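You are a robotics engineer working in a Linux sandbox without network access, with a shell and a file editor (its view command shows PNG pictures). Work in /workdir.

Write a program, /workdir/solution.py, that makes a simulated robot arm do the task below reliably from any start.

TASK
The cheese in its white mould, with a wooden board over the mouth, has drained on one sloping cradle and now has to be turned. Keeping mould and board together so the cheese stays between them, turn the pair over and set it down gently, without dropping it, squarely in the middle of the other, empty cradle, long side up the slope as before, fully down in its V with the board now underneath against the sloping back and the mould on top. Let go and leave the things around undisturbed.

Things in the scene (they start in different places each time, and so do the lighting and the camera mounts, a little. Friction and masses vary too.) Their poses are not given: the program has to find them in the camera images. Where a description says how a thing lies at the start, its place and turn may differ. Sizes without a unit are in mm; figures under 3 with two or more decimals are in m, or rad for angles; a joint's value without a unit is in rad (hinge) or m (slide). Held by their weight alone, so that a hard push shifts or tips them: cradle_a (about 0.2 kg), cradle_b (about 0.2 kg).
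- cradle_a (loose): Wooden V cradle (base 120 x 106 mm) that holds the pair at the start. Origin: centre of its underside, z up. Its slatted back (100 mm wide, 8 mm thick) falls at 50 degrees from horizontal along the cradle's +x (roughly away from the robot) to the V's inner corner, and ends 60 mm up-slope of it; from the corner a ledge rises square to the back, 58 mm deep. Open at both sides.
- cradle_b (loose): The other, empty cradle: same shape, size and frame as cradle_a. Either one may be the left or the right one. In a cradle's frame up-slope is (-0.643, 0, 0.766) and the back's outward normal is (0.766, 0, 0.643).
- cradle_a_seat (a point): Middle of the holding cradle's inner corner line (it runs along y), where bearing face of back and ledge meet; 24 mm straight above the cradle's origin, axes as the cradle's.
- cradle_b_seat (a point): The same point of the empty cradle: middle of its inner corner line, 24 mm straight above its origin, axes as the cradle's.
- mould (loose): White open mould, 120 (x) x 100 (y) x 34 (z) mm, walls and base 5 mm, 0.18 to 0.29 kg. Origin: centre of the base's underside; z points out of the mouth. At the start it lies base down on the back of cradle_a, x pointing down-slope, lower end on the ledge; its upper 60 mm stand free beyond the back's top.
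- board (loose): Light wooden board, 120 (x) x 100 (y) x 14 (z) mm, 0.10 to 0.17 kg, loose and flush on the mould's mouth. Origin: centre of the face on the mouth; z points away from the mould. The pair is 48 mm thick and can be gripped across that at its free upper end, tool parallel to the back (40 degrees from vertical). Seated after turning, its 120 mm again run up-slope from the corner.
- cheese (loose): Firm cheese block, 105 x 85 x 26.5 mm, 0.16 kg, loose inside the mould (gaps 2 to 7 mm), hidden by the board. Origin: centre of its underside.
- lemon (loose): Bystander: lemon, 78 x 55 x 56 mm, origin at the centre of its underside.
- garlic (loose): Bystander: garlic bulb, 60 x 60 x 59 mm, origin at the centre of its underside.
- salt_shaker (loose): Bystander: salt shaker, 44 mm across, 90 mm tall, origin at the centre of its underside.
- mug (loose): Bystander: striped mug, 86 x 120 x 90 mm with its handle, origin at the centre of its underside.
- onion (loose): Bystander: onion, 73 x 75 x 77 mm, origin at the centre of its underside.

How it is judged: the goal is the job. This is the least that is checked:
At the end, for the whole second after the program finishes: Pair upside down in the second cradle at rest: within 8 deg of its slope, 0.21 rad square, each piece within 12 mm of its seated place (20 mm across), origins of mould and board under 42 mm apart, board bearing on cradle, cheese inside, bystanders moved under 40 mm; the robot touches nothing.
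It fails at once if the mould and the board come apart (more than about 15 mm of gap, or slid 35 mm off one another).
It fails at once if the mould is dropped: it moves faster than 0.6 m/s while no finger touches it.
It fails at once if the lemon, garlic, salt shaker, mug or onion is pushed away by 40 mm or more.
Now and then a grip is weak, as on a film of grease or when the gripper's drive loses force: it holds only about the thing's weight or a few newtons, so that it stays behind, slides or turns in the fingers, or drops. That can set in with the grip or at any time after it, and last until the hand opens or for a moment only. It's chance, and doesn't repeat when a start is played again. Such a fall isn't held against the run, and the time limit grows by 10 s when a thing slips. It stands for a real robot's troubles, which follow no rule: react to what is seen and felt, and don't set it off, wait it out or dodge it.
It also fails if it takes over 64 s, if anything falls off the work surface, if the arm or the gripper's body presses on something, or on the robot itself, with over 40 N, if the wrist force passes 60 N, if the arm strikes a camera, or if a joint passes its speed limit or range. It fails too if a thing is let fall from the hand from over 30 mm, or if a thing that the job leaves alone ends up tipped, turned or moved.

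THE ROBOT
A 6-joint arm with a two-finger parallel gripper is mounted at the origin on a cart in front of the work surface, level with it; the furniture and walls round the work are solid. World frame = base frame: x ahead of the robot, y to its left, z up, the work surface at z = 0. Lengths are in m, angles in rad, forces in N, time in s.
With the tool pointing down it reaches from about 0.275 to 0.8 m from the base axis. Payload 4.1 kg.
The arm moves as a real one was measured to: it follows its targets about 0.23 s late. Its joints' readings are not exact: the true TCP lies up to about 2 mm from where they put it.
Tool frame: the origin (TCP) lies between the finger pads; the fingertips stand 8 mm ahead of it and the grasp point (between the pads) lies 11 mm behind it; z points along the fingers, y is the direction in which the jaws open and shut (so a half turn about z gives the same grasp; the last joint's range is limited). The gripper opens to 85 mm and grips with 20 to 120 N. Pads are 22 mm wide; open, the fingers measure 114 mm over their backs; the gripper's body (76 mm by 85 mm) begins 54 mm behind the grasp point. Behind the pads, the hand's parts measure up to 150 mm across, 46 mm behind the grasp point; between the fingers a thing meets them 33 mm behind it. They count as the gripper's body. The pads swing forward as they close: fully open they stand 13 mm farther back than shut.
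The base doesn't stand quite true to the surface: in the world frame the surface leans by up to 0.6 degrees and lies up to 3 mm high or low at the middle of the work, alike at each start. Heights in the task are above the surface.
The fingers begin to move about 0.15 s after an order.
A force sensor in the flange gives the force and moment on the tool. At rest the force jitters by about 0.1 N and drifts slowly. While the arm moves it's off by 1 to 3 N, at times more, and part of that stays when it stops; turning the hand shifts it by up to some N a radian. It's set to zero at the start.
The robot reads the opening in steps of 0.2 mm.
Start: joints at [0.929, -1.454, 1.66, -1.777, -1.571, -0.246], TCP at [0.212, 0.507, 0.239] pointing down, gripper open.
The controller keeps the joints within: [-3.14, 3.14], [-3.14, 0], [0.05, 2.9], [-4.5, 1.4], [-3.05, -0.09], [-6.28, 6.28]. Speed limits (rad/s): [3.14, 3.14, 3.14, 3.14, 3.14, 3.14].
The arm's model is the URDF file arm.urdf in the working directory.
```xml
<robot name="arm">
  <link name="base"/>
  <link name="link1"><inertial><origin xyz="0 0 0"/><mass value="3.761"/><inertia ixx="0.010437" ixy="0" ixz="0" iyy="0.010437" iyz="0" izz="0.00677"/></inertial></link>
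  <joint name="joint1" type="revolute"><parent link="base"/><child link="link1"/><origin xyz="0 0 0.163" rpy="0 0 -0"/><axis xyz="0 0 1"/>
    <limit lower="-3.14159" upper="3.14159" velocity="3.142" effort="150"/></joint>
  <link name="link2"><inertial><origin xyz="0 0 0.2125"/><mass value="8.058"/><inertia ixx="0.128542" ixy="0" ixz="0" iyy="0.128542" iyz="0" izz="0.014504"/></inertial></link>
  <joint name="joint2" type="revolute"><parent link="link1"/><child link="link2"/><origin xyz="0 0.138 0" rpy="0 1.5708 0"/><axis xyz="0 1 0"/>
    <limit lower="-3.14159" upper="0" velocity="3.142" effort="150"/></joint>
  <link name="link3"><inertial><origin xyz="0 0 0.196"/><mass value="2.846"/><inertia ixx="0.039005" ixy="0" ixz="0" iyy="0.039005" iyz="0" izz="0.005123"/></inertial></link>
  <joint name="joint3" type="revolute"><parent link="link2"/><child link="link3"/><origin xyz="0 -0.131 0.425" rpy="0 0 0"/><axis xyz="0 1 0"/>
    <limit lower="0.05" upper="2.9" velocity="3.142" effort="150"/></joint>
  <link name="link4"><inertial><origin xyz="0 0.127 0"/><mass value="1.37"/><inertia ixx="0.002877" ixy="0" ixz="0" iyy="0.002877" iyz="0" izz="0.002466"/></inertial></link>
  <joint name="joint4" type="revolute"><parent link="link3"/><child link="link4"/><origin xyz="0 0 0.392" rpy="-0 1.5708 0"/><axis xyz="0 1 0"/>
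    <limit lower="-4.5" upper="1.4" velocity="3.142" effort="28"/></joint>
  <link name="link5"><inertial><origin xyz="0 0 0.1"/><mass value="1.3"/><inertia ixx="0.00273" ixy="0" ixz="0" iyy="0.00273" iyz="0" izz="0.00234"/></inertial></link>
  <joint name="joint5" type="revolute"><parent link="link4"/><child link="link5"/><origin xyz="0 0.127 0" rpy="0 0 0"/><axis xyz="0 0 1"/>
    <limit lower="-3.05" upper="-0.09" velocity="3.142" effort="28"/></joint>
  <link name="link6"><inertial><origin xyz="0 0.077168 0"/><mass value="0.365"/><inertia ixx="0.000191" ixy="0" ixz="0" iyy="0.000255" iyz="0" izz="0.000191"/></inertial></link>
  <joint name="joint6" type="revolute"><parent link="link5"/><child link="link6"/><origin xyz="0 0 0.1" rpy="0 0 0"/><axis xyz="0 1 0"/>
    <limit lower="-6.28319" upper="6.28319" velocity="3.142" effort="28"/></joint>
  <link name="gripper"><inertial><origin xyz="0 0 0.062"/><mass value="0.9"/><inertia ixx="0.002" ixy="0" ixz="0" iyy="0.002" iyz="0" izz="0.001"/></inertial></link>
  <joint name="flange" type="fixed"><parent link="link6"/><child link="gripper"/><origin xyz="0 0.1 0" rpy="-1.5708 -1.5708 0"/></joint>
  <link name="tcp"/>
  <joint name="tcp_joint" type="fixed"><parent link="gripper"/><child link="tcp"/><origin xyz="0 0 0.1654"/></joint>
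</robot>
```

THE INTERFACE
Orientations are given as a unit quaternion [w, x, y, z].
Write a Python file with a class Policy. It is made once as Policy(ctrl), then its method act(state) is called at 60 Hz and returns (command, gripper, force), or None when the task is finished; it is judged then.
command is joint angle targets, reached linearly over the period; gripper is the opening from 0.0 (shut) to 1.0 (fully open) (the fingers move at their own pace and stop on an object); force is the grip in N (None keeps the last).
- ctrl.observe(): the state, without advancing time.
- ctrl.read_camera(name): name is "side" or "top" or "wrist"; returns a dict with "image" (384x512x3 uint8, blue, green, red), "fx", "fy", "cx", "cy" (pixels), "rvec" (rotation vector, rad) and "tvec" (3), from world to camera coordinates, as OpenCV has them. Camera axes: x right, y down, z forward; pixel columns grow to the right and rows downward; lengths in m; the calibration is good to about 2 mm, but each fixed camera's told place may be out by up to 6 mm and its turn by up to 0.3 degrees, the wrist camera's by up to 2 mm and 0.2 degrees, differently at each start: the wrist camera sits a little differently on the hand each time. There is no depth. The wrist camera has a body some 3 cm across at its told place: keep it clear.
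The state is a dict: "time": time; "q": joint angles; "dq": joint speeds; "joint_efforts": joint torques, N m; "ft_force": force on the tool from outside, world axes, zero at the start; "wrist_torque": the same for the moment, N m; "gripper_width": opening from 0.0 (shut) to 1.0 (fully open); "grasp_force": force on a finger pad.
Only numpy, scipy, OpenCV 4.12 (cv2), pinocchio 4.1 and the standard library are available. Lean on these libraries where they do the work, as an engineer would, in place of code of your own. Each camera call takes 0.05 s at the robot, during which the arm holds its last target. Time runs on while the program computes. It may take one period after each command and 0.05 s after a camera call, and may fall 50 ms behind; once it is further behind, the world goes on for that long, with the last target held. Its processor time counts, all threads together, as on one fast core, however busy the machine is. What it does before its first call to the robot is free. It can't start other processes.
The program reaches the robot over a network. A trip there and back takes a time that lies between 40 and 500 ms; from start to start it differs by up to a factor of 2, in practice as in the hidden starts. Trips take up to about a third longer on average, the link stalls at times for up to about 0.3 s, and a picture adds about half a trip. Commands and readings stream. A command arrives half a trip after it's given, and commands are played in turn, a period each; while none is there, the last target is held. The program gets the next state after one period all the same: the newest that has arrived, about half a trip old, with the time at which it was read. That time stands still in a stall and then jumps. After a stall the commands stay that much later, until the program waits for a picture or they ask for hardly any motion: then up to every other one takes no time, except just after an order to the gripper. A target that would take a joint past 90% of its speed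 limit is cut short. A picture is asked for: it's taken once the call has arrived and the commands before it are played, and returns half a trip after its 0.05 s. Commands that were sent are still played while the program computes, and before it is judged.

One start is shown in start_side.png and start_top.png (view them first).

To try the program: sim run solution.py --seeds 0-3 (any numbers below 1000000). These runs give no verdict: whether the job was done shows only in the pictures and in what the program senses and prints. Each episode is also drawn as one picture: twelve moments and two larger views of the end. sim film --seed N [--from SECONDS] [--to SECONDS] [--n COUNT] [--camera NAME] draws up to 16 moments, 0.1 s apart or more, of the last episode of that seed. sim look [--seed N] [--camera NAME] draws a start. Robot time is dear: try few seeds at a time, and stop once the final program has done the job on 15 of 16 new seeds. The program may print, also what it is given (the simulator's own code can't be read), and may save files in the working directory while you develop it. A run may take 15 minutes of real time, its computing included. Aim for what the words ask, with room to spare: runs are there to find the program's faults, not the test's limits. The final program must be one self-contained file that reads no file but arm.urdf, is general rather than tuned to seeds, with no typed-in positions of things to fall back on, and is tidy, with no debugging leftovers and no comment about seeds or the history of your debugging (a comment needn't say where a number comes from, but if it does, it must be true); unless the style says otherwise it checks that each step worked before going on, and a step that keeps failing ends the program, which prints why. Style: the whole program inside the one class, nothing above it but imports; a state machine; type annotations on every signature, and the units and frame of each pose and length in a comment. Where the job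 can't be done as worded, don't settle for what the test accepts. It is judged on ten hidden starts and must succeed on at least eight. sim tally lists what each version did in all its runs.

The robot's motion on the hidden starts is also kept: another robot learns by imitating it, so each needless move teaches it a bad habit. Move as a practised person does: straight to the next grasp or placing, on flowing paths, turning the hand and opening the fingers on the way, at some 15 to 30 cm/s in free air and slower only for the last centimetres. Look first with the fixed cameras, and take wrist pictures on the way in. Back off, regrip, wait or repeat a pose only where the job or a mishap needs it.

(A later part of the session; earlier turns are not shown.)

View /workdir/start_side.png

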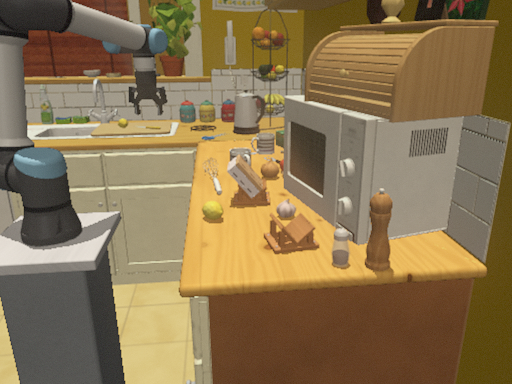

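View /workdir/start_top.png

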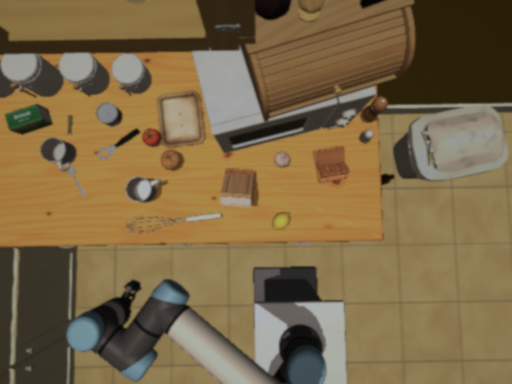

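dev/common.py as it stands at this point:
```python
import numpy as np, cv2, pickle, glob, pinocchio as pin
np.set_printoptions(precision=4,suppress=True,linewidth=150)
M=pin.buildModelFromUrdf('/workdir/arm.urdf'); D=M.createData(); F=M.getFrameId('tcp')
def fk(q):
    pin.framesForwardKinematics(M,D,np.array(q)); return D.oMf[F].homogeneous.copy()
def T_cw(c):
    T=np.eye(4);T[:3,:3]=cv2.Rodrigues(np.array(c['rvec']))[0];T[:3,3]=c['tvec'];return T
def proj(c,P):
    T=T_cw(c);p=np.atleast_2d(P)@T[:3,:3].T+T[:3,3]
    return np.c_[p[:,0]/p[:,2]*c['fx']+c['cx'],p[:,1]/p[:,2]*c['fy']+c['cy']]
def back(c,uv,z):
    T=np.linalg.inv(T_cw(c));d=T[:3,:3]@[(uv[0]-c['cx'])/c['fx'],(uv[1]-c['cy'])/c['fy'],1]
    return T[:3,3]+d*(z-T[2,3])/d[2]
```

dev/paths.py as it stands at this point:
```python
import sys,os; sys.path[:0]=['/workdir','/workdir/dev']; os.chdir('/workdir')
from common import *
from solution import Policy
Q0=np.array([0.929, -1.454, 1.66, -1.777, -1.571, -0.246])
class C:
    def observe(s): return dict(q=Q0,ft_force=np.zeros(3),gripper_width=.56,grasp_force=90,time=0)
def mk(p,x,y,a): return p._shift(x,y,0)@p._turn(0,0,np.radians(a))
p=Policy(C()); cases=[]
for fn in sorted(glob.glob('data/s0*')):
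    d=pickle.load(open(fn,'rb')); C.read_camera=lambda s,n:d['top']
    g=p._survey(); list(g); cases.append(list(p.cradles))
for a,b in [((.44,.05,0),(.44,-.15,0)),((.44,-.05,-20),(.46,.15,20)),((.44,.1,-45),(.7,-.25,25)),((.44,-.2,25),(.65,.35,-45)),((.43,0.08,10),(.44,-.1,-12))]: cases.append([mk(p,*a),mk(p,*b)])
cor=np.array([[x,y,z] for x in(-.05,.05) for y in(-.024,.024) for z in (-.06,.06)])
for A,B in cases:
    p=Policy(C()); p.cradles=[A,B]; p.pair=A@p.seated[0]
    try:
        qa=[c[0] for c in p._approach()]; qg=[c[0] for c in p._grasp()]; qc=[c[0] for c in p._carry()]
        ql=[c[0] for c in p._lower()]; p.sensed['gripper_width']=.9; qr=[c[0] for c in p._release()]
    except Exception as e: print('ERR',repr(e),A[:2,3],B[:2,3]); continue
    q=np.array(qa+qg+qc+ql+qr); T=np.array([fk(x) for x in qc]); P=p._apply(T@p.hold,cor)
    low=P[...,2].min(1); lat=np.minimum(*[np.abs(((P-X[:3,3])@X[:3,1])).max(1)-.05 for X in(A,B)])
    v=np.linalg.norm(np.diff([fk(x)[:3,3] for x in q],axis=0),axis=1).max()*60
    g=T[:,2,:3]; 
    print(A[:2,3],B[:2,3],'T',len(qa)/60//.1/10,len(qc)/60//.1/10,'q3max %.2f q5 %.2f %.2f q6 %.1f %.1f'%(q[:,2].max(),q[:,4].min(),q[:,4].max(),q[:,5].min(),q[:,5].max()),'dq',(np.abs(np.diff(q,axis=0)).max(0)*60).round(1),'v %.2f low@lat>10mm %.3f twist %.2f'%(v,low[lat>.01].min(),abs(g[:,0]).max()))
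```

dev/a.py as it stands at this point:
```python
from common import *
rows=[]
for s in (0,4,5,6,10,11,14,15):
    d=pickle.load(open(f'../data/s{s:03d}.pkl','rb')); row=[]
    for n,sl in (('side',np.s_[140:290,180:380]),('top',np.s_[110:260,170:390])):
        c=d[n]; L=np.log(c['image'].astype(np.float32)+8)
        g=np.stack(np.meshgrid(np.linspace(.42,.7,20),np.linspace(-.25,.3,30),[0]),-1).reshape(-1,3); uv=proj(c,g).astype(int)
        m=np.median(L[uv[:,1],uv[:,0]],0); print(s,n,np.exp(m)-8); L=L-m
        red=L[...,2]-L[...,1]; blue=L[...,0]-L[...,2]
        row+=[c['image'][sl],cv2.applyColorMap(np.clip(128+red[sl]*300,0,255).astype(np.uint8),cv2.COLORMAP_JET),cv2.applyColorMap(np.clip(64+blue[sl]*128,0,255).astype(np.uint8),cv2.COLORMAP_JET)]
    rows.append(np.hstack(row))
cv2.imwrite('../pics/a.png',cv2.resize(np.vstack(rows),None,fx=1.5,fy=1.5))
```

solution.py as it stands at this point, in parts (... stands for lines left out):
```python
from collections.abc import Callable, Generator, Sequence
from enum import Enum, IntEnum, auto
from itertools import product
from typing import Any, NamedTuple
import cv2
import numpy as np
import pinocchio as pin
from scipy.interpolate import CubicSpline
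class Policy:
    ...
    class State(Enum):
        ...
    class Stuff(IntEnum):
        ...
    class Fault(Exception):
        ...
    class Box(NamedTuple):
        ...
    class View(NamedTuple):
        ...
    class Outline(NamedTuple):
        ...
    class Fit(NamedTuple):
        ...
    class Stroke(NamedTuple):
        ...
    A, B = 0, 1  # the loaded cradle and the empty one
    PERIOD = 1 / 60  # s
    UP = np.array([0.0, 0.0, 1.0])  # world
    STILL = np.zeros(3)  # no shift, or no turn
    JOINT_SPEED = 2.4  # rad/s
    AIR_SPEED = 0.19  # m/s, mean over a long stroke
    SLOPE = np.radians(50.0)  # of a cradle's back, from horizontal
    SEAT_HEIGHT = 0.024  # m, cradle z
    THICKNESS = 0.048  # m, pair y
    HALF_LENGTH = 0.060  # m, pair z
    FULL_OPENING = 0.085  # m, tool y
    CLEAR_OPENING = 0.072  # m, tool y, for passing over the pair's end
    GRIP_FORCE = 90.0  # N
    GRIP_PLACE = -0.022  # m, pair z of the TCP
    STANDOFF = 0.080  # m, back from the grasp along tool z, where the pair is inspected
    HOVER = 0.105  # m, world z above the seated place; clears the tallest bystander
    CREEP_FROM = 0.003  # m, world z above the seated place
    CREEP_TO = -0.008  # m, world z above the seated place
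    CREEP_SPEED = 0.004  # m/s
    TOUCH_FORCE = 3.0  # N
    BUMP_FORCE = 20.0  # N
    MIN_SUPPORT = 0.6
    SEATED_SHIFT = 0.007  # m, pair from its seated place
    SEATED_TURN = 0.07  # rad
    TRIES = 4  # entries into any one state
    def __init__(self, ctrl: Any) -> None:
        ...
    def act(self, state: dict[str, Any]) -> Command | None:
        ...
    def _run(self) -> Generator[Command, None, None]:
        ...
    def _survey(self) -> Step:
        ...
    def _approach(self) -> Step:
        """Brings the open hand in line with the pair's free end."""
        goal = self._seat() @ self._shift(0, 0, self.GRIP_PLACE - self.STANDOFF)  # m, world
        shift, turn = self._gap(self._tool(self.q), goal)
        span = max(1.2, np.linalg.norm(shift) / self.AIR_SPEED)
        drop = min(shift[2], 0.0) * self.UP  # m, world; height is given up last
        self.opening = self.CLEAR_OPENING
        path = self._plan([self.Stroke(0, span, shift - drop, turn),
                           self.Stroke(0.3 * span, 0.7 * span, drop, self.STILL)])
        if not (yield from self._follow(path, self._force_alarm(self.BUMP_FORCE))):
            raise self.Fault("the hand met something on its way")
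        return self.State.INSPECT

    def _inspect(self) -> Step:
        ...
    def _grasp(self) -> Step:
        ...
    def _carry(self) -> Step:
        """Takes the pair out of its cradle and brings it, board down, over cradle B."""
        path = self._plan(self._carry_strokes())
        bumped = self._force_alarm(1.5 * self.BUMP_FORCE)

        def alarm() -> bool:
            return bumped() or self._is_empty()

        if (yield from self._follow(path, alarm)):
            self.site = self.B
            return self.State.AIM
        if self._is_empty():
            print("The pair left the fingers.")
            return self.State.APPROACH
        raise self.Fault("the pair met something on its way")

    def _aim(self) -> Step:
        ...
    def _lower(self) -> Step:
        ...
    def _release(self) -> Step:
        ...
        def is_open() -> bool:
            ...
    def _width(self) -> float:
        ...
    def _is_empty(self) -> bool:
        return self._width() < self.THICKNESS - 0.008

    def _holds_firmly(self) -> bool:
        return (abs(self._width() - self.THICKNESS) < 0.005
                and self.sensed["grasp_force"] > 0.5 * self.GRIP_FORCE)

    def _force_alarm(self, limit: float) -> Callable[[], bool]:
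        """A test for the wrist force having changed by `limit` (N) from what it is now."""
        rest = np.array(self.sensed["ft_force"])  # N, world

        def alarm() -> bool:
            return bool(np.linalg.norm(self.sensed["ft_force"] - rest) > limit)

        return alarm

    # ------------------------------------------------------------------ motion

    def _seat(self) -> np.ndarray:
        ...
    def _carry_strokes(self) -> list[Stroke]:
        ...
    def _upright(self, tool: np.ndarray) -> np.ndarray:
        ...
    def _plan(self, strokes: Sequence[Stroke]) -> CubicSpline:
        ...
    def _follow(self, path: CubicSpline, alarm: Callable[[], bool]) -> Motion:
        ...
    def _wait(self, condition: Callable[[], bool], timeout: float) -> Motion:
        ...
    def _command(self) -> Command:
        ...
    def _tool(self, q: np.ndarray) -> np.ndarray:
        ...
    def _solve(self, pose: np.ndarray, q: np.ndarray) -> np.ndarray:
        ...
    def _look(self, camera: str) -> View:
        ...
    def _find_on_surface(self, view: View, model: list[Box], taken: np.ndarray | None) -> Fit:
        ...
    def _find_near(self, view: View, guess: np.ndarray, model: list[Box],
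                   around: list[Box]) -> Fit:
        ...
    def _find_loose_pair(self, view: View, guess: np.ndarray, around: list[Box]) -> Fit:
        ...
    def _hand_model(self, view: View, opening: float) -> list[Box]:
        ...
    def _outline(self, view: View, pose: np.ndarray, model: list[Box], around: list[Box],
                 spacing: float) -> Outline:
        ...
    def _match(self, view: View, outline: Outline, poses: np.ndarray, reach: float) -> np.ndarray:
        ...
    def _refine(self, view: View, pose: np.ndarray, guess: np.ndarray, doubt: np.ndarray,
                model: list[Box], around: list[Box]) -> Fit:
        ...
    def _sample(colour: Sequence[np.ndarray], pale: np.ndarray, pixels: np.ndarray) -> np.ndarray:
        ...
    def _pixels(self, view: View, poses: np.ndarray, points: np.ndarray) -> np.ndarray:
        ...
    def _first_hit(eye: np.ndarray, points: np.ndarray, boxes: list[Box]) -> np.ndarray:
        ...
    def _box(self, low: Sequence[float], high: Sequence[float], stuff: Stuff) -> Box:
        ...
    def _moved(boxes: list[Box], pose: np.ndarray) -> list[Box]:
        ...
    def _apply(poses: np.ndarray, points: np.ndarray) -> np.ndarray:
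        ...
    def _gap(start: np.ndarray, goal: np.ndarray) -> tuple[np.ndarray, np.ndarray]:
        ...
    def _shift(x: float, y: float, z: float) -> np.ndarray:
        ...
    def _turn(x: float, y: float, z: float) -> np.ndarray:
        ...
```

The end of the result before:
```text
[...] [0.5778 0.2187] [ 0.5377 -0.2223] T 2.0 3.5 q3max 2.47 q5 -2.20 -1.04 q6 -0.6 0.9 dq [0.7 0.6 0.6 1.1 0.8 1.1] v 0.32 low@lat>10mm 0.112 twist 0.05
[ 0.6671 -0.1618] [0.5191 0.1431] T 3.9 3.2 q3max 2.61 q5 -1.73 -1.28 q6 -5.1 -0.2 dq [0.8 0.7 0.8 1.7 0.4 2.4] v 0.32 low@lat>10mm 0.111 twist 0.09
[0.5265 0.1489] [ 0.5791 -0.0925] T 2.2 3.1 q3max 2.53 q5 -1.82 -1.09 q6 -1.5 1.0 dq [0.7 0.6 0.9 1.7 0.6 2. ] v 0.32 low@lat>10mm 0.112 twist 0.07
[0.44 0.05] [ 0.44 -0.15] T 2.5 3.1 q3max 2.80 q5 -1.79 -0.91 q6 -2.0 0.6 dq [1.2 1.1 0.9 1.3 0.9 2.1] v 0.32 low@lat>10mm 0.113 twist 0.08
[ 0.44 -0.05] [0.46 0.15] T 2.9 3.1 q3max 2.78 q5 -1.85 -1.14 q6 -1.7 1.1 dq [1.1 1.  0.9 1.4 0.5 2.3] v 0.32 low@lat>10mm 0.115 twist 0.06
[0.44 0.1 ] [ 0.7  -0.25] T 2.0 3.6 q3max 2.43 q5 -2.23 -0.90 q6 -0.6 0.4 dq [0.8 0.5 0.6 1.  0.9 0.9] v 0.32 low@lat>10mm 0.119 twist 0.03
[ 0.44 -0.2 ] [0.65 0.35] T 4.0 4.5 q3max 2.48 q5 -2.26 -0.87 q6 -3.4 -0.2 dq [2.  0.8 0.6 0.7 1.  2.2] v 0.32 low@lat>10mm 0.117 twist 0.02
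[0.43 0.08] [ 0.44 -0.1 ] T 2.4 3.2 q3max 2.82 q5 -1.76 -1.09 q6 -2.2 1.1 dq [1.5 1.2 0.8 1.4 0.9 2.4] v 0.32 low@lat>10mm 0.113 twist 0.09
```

```bash
cd /workdir; mkdir -p logs; cat > dev/tail.py <<'E'

import pickle as _pk, time as _tm
_Base=Policy
class _Ctrl:
    def __init__(s,c,o): s.c=c; s.o=o
    def observe(s): return s.c.observe()
    def read_camera(s,n):
        r=s.c.read_camera(n); s.o.shots.append((n,s.o.cur,r)); return r
def _f(T): return np.r_[T[:3,3]*1000,np.degrees(pin.rpy.matrixToRpy(T[:3,:3]))].round(1).tolist()
class Policy(_Base):
    def __init__(s,c):
        s.shots=[];s.tr=[];s.cur='';s.fits=[]
        super().__init__(_Ctrl(c,s))
        for n in 'survey approach inspect grasp carry aim lower release'.split(): s._wrap(n)
    def _wrap(s,n):
        f=getattr(s,'_'+n)
        def g():
            s.cur=n; t=s.sensed['time']; h=s.hold.copy(); c=s.cradles[s.site].copy()
            r=yield from f()
            x=''
            if n=='survey': x=(_f(s.cradles[0]),_f(s.cradles[1]))
            if n=='inspect': x=('cradleA',_f(s.cradles[0])) if not s.has_handled else ('rel',_f(np.linalg.inv(s._seat())@s.pair))
            if n=='aim': x=('hold',_f(s.hold),'cradle',_f(s.cradles[s.site]))
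            if n in('survey','inspect','aim'): print('%.1f'%t,n,x,[round(k[0].support,2) for k in s.fits if k[1]==len(s.shots)])
            if n=='lower': print('%.1f'%t,n,'end dz %.1f'%(1e3*(s._tool(s.q)@s.hold-s._seat())[2,3]))
            return r
        setattr(s,'_'+n,g)
    def _refine(s,view,pose,guess,doubt,model,around):
        r=super()._refine(view,pose,guess,doubt,model,around)
        s.fits.append((r,len(s.shots),[tuple(b)[:2]+(int(b[2]),) for b in model],[tuple(b)[:2]+(int(b[2]),) for b in around])); return r
    def act(s,st):
        r=super().act(st); s.tr.append((s.cur,st,r))
        if r is None:
            k='%08x'%(abs(int(s.shots[1][2]['tvec'][0]*1e9))); print('KEY',k)
            _pk.dump(dict(shots=s.shots,tr=s.tr,fits=[(tuple(f[0]),)+f[1:] for f in s.fits],cradles=s.cradles,hold=s.hold,mount=s.mount),open('logs/%s.pkl'%k,'wb'))
        return r
E
cat > dev/go.sh <<'E'
cd /workdir; cat solution.py dev/tail.py > dev/logged.py; sim run dev/logged.py --seeds $1 | tee dev/last.txt | grep -v KEY
python - <<'P'
import re,os,shutil
s=None
for l in open('dev/last.txt'):
    m=re.match(r'seed (\d+):',l)
    if m: s=int(m[1])
    m=re.search(r'KEY (\w+)',l)
    if m and os.path.exists(f'logs/{m[1]}.pkl'): shutil.move(f'logs/{m[1]}.pkl',f'logs/r{s}.pkl')
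P
E
cat > dev/plot.py <<'E'
import sys,os; sys.path[:0]=['/workdir','/workdir/dev']; os.chdir('/workdir')
from common import *
from solution import Policy
class C:
    def observe(s): return dict(q=np.zeros(6))
    def read_camera(s,n): return s.shot
def shots(L):
    c=C(); p=Policy(c); ims=[]
    for i,(n,st,sh) in enumerate(L['shots']):
        if i<2: continue
        c.shot=sh; v=p._look(n); im=sh['image'].copy()
        for (T,q),k,m,a in L['fits']:
            if k==i+1 and q>.5:
                o=p._outline(v,T,[p.Box(*b) for b in m],[p.Box(*b) for b in a],.004)
                for u in p._pixels(v,T,o.points): cv2.circle(im,tuple(np.round(u).astype(int)),1,(255,0,0),-1)
        cv2.putText(im,st,(5,20),0,.7,(0,0,0),2); ims.append(im)
    return ims
def trace(L,W=1536):
    tr=L['tr']; t=np.array([x[1]['time'] for x in tr]); 
    S=[np.array([x[1][k] for x in tr]).reshape(len(tr),-1) for k in('ft_force','wrist_torque','grasp_force','gripper_width')]
    S.append(np.array([fk(x[1]['q'])[2:3,3] for x in tr])); out=[]
    for s in S:
        H=200 if s.shape[1]>1 else 90
        im=np.full((H,W,3),255,np.uint8); lo,hi=s.min(),s.max()+1e-6
        for i in range(1,len(tr)):
            if tr[i][0]!=tr[i-1][0]: x=int(t[i]/t[-1]*W); cv2.line(im,(x,0),(x,H),(180,180,180)); cv2.putText(im,'%s %.1f'%(tr[i][0][:4],t[i]),(x,12+12*(i%2)),0,.4,(0,0,0))
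        for j in range(s.shape[1]): cv2.polylines(im,[np.c_[t/t[-1]*W,H-3-(s[:,j]-lo)/(hi-lo)*(H-6)].astype(np.int32)],False,[(0,0,255),(0,160,0),(255,0,0)][j])
        cv2.putText(im,'%.2f..%.2f'%(lo,hi),(2,H//2),0,.5,(0,0,0)); im[-1]=0; out.append(im)
    return np.vstack(out)
if __name__=='__main__':
    rows=[]
    for s in sys.argv[2:]:
        L=pickle.load(open(f'logs/r{s}.pkl','rb'))
        if 's' in sys.argv[1]:
            ims=shots(L)
            while len(ims)%3: ims.append(np.zeros((384,512,3),np.uint8))
            rows+=[np.hstack(ims[i:i+3]) for i in range(0,len(ims),3)]
        if 't' in sys.argv[1]: rows.append(trace(L))
    cv2.imwrite('pics/a.png',np.vstack(rows))
E
bash dev/go.sh 0; python dev/plot.py st 0
```

View /workdir/pics/a.png

```text
seed 0: ran (15.02 s, 0.32 s of it while the program computed)
  peaks (forces smoothed over 0.04 s; joint_speed as a share of its limit): {'wrist_N': 8.38, 'joint_speed': 0.49}
  printed:
    0.0 survey ([561.2, 111.9, 0.0, -0.0, 0.0, -28.7], [683.5, -138.0, -0.0, -0.0, -0.0, 9.3]) [0.99, 0.97]
    3.5 inspect ('cradleA', [558.0, 112.9, -0.5, -0.1, -0.0, -28.0]) [0.99]
    8.8 aim ('hold', [-1.5, 1.1, 23.9, 0.1, -0.8, -0.2], 'cradle', [679.3, -136.4, -1.0, 0.0, -0.0, 9.6]) [0.89, 0.97]
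    9.3 lower end dz -0.7
    12.9 inspect ('rel', [0.2, -0.8, 0.2, 0.1, 1.0, 0.2]) [0.98]
    Done: the pair lies turned over in the other cradle.
seed 0 drawn, picture: /workdir/pics/film_20_0.png
1 run
```

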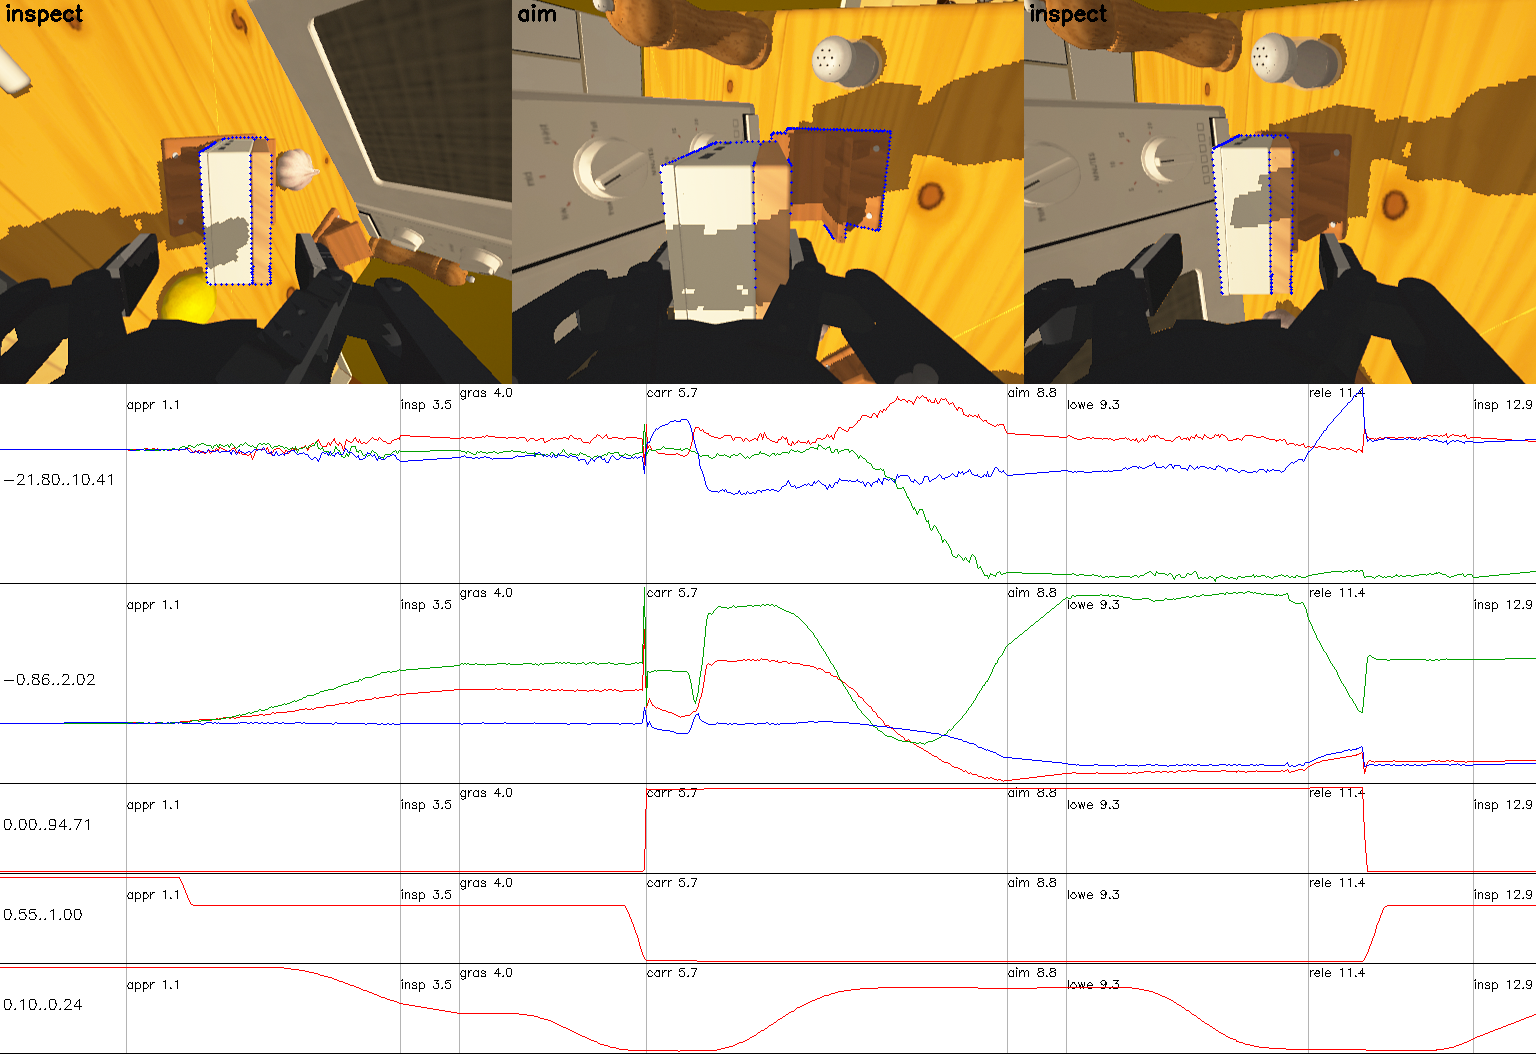

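View /workdir/pics/film_20_0.png

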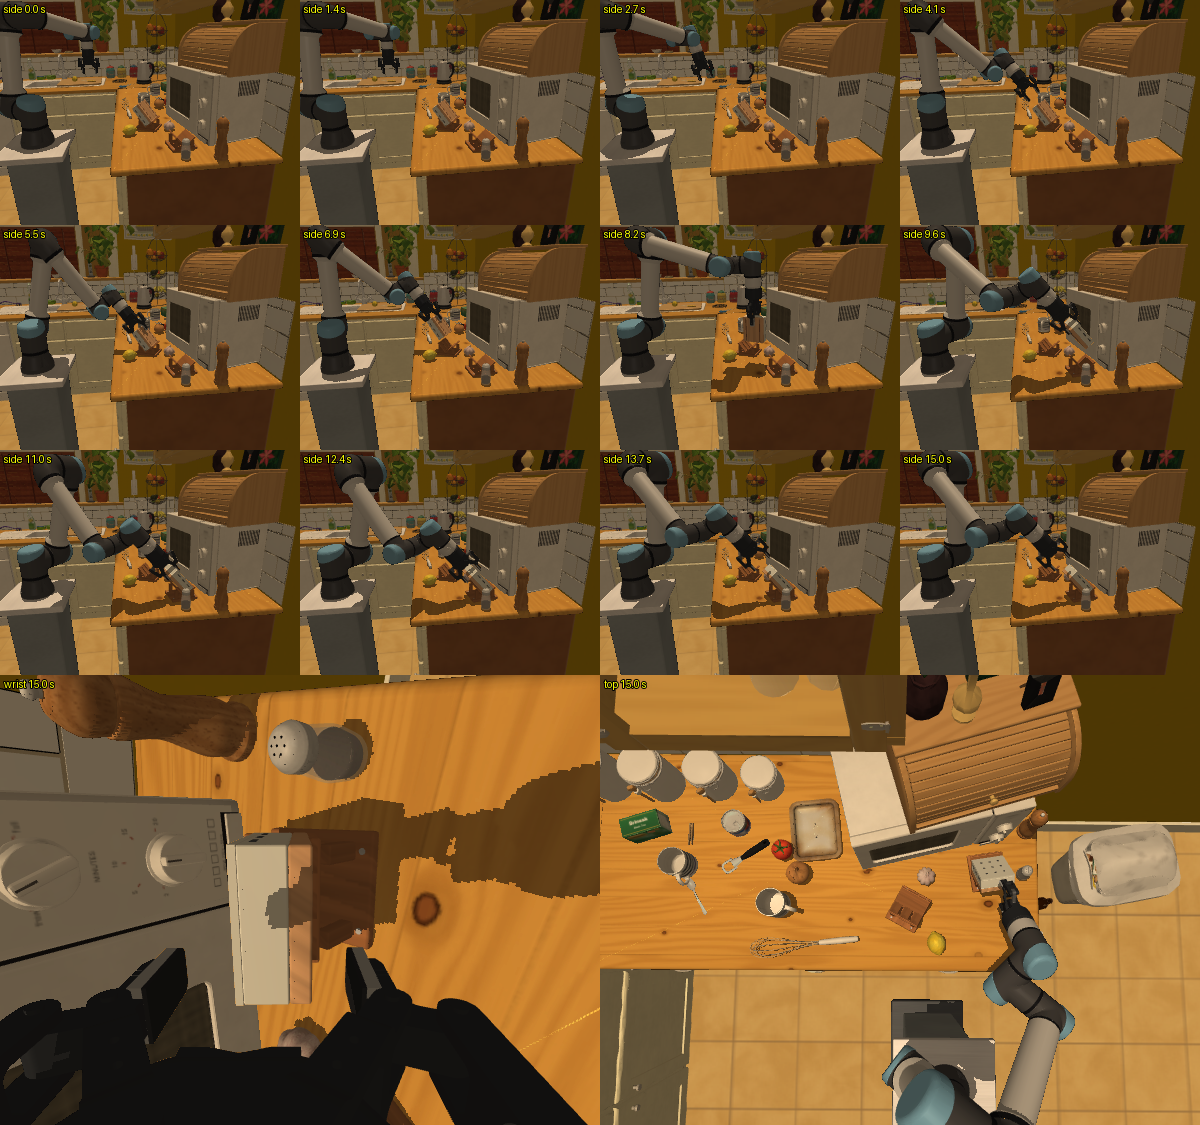

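```bash
cd /workdir; python - <<'E'
s=open('solution.py').read()
s=s.replace('''    def _force_alarm(self, limit: float) -> Callable[[], bool]:
        """A test for the wrist force having changed by `limit` (N) from what it is now."""
        rest = np.array(self.sensed["ft_force"])  # N, world

        def alarm() -> bool:
            return bool(np.linalg.norm(self.sensed["ft_force"] - rest) > limit)
''','''    def _force_alarm(self, limit: float, memory: float = np.inf) -> Callable[[], bool]:
        """A test for the wrist force having changed by `limit` (N). Its reference forgets over
        `memory` (s), which follows the sensor's offset while the hand turns."""
        rest = np.array(self.sensed["ft_force"], dtype=float)  # N, world

        def alarm() -> bool:
            change = self.sensed["ft_force"] - rest
            rest[:] += change * self.PERIOD / memory
            return bool(np.linalg.norm(change) > limit)
''')
s=s.replace("self._force_alarm(1.5 * self.BUMP_FORCE)","self._force_alarm(self.BUMP_FORCE, 0.2)")
s=s.replace("self._force_alarm(self.BUMP_FORCE))):\n            raise","self._force_alarm(self.BUMP_FORCE, 0.2))):\n            raise")
open('solution.py','w').write(s)
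E
bash dev/go.sh 1-8; python dev/plot.py s 1 2 3 4 5 6 7 8
```

View /workdir/pics/a.png

```text
seed 1: ran (16.22 s, 0.37 s of it while the program computed)
  peaks (forces smoothed over 0.04 s; joint_speed as a share of its limit): {'wrist_N': 15.04, 'joint_speed': 0.56}
  printed:
    0.0 survey ([517.9, -185.7, -0.0, -0.0, 0.0, -6.8], [548.4, 211.1, -0.0, 0.0, 0.0, -3.5]) [0.96, 0.99]
    4.8 inspect ('cradleA', [519.6, -194.8, 1.2, -0.0, 0.1, -6.6]) [0.95]
    10.0 aim ('hold', [-0.5, -0.8, 24.3, -0.1, -0.5, -0.2], 'cradle', [552.0, 204.6, 0.5, -0.0, -0.0, -3.3]) [0.82, 0.96]
    10.4 lower end dz -2.4
    14.3 inspect ('rel', [-0.0, 0.9, 1.7, 0.0, 0.3, -0.1]) [1.0]
    Done: the pair lies turned over in the other cradle.
seed 2: ran (14.95 s, 0.37 s of it while the program computed)
  peaks (forces smoothed over 0.04 s; joint_speed as a share of its limit): {'wrist_N': 9.83, 'joint_speed': 0.55}
  printed:
    0.0 survey ([583.4, 131.4, 0.0, 0.0, 0.0, -41.7], [490.2, -49.7, -0.0, -0.0, -0.0, -18.1]) [0.94, 0.97]
    3.5 inspect ('cradleA', [579.1, 129.9, -1.2, -0.1, -0.0, -40.9]) [0.97]
    8.7 aim ('hold', [-0.6, 0.4, 25.5, 0.1, -0.4, 0.0], 'cradle', [485.3, -48.2, -1.3, 0.0, -0.0, -17.6]) [0.93, 0.95]
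    9.1 lower end dz -1.8
    12.9 inspect ('rel', [0.1, 0.5, -1.1, -0.0, 0.3, -0.1]) [0.99]
    Done: the pair lies turned over in the other cradle.
seed 3: ran (16.63 s, 0.33 s of it while the program computed)
  peaks (forces smoothed over 0.04 s; joint_speed as a share of its limit): {'wrist_N': 11.05, 'joint_speed': 0.56}
  printed:
    0.0 survey ([470.3, -60.0, 0.0, -0.0, 0.0, 5.4], [561.5, 103.0, -0.0, 0.0, 0.0, -13.7]) [0.93, 0.97]
    4.4 inspect ('cradleA', [469.5, -54.3, 1.5, -0.1, 0.0, 5.8]) [1.0]
    9.7 aim ('hold', [-1.0, 0.3, 24.0, 0.1, 0.4, -0.1], 'cradle', [558.9, 107.6, 0.7, -0.0, -0.0, -13.1]) [0.85, 0.92]
    10.3 lower end dz -3.1
    14.5 inspect ('rel', [-0.3, 1.1, 1.6, -0.0, 0.8, -0.2]) [0.98]
    Done: the pair lies turned over in the other cradle.
seed 4: ran (13.88 s, 0.35 s of it while the program computed)
  peaks (forces smoothed over 0.04 s; joint_speed as a share of its limit): {'wrist_N': 7.63, 'joint_speed': 0.68}
  printed:
    0.0 survey ([582.3, 199.0, 0.0, 0.0, 0.0, 1.5], [572.6, -145.3, -0.0, -0.0, -0.0, -13.0]) [0.79, 1.0]
    3.1 inspect ('cradleA', [586.6, 198.8, -1.8, -0.1, -0.0, 3.0]) [0.9]
    8.3 aim ('hold', [-0.8, 0.1, 24.9, 0.1, -0.5, -0.1], 'cradle', [580.2, -148.4, -1.9, -0.0, -0.0, -12.8]) [0.9, 0.96]
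    8.8 lower end dz -0.3
    12.1 inspect ('rel', [-0.3, -0.1, -0.0, -0.1, 0.3, -0.0]) [1.0]
    Done: the pair lies turned over in the other cradle.
seed 5: ran (15.93 s, 0.32 s of it while the program computed)
  peaks (forces smoothed over 0.04 s; joint_speed as a share of its limit): {'wrist_N': 5.83, 'joint_speed': 0.65}
  printed:
    0.0 survey ([562.5, -210.7, 0.0, -0.0, 0.0, -36.0], [599.8, 205.5, -0.0, 0.0, -0.0, -18.6]) [0.85, 0.98]
    4.7 inspect ('cradleA', [565.1, -211.6, 0.4, -0.1, 0.0, -36.3]) [0.89]
    9.8 aim ('hold', [-1.1, 0.9, 23.3, -0.0, -0.6, -0.1], 'cradle', [598.1, 204.4, -0.8, -0.0, -0.0, -18.0]) [0.9, 0.87]
    10.1 lower end dz -3.0
    14.1 inspect ('rel', [0.0, 1.6, 2.8, -0.0, 0.5, 0.0]) [0.99]
    Done: the pair lies turned over in the other cradle.
seed 6: ran (14.73 s, 0.33 s of it while the program computed)
  peaks (forces smoothed over 0.04 s; joint_speed as a share of its limit): {'wrist_N': 8.37, 'joint_speed': 0.61}
  printed:
    0.0 survey ([582.3, 185.2, 0.0, 0.0, 0.0, -5.1], [643.5, -184.0, -0.0, -0.0, 0.0, -6.7]) [0.91, 0.93]
    3.4 inspect ('cradleA', [579.9, 189.1, -0.3, -0.1, 0.0, -4.3]) [0.91]
    8.7 aim ('hold', [-0.7, 0.6, 24.0, 0.2, -0.4, -0.0], 'cradle', [640.2, -181.1, -0.4, 0.0, -0.0, -6.4]) [0.91, 0.93]
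    9.2 lower end dz -0.3
    12.7 inspect ('rel', [-0.2, -0.5, -0.3, 0.0, 0.1, -0.1]) [1.0]
    Done: the pair lies turned over in the other cradle.
seed 7: ran (16.27 s, 0.33 s of it while the program computed)
  peaks (forces smoothed over 0.04 s; joint_speed as a share of its limit): {'wrist_N': 11.87, 'joint_speed': 0.68}
  printed:
    0.0 survey ([482.4, -66.9, 0.0, 0.0, 0.0, -11.8], [632.8, 327.0, -0.0, 0.0, -0.0, 12.9]) [0.99, 1.0]
    4.1 inspect ('cradleA', [479.1, -66.7, 0.5, -0.1, 0.0, -10.8]) [0.99]
    9.3 aim ('hold', [-0.8, -0.4, 23.3, 0.1, -0.5, -0.1], 'cradle', [628.9, 326.6, -0.3, -0.0, -0.0, 13.5]) [0.93, 0.89]
    9.7 lower end dz -3.7
    14.2 inspect ('rel', [-0.5, 1.2, 0.9, -0.0, 0.2, -0.1]) [0.99]
    Done: the pair lies turned over in the other cradle.
seed 8: ran (14.07 s, 0.35 s of it while the program computed)
  peaks (forces smoothed over 0.04 s; joint_speed as a share of its limit): {'wrist_N': 8.49, 'joint_speed': 0.64}
  printed:
    0.0 survey ([568.2, 239.9, 0.0, 0.0, 0.0, 5.5], [614.1, -131.8, -0.0, -0.0, -0.0, -4.9]) [0.92, 1.0]
    3.1 inspect ('cradleA', [566.1, 243.6, -0.9, -0.1, -0.0, 5.6]) [0.98]
    8.5 aim ('hold', [-1.4, -0.4, 25.0, 0.0, 0.2, -0.1], 'cradle', [614.5, -129.4, -0.8, 0.0, -0.0, -5.0]) [0.86, 0.93]
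    8.9 lower end dz 0.3
    12.1 inspect ('rel', [0.4, -0.7, -1.1, -0.1, -0.0, -0.3]) [0.99]
    Done: the pair lies turned over in the other cradle.
seed 1 drawn, picture: /workdir/pics/film_28_1.png
seed 2 drawn, picture: /workdir/pics/film_28_2.png
seed 3 drawn, picture: /workdir/pics/film_28_3.png
seed 4 drawn, picture: /workdir/pics/film_28_4.png
seed 5 drawn, picture: /workdir/pics/film_28_5.png
seed 6 drawn, picture: /workdir/pics/film_28_6.png
seed 7 drawn, picture: /workdir/pics/film_28_7.png
seed 8 drawn, picture: /workdir/pics/film_28_8.png
8 run
```

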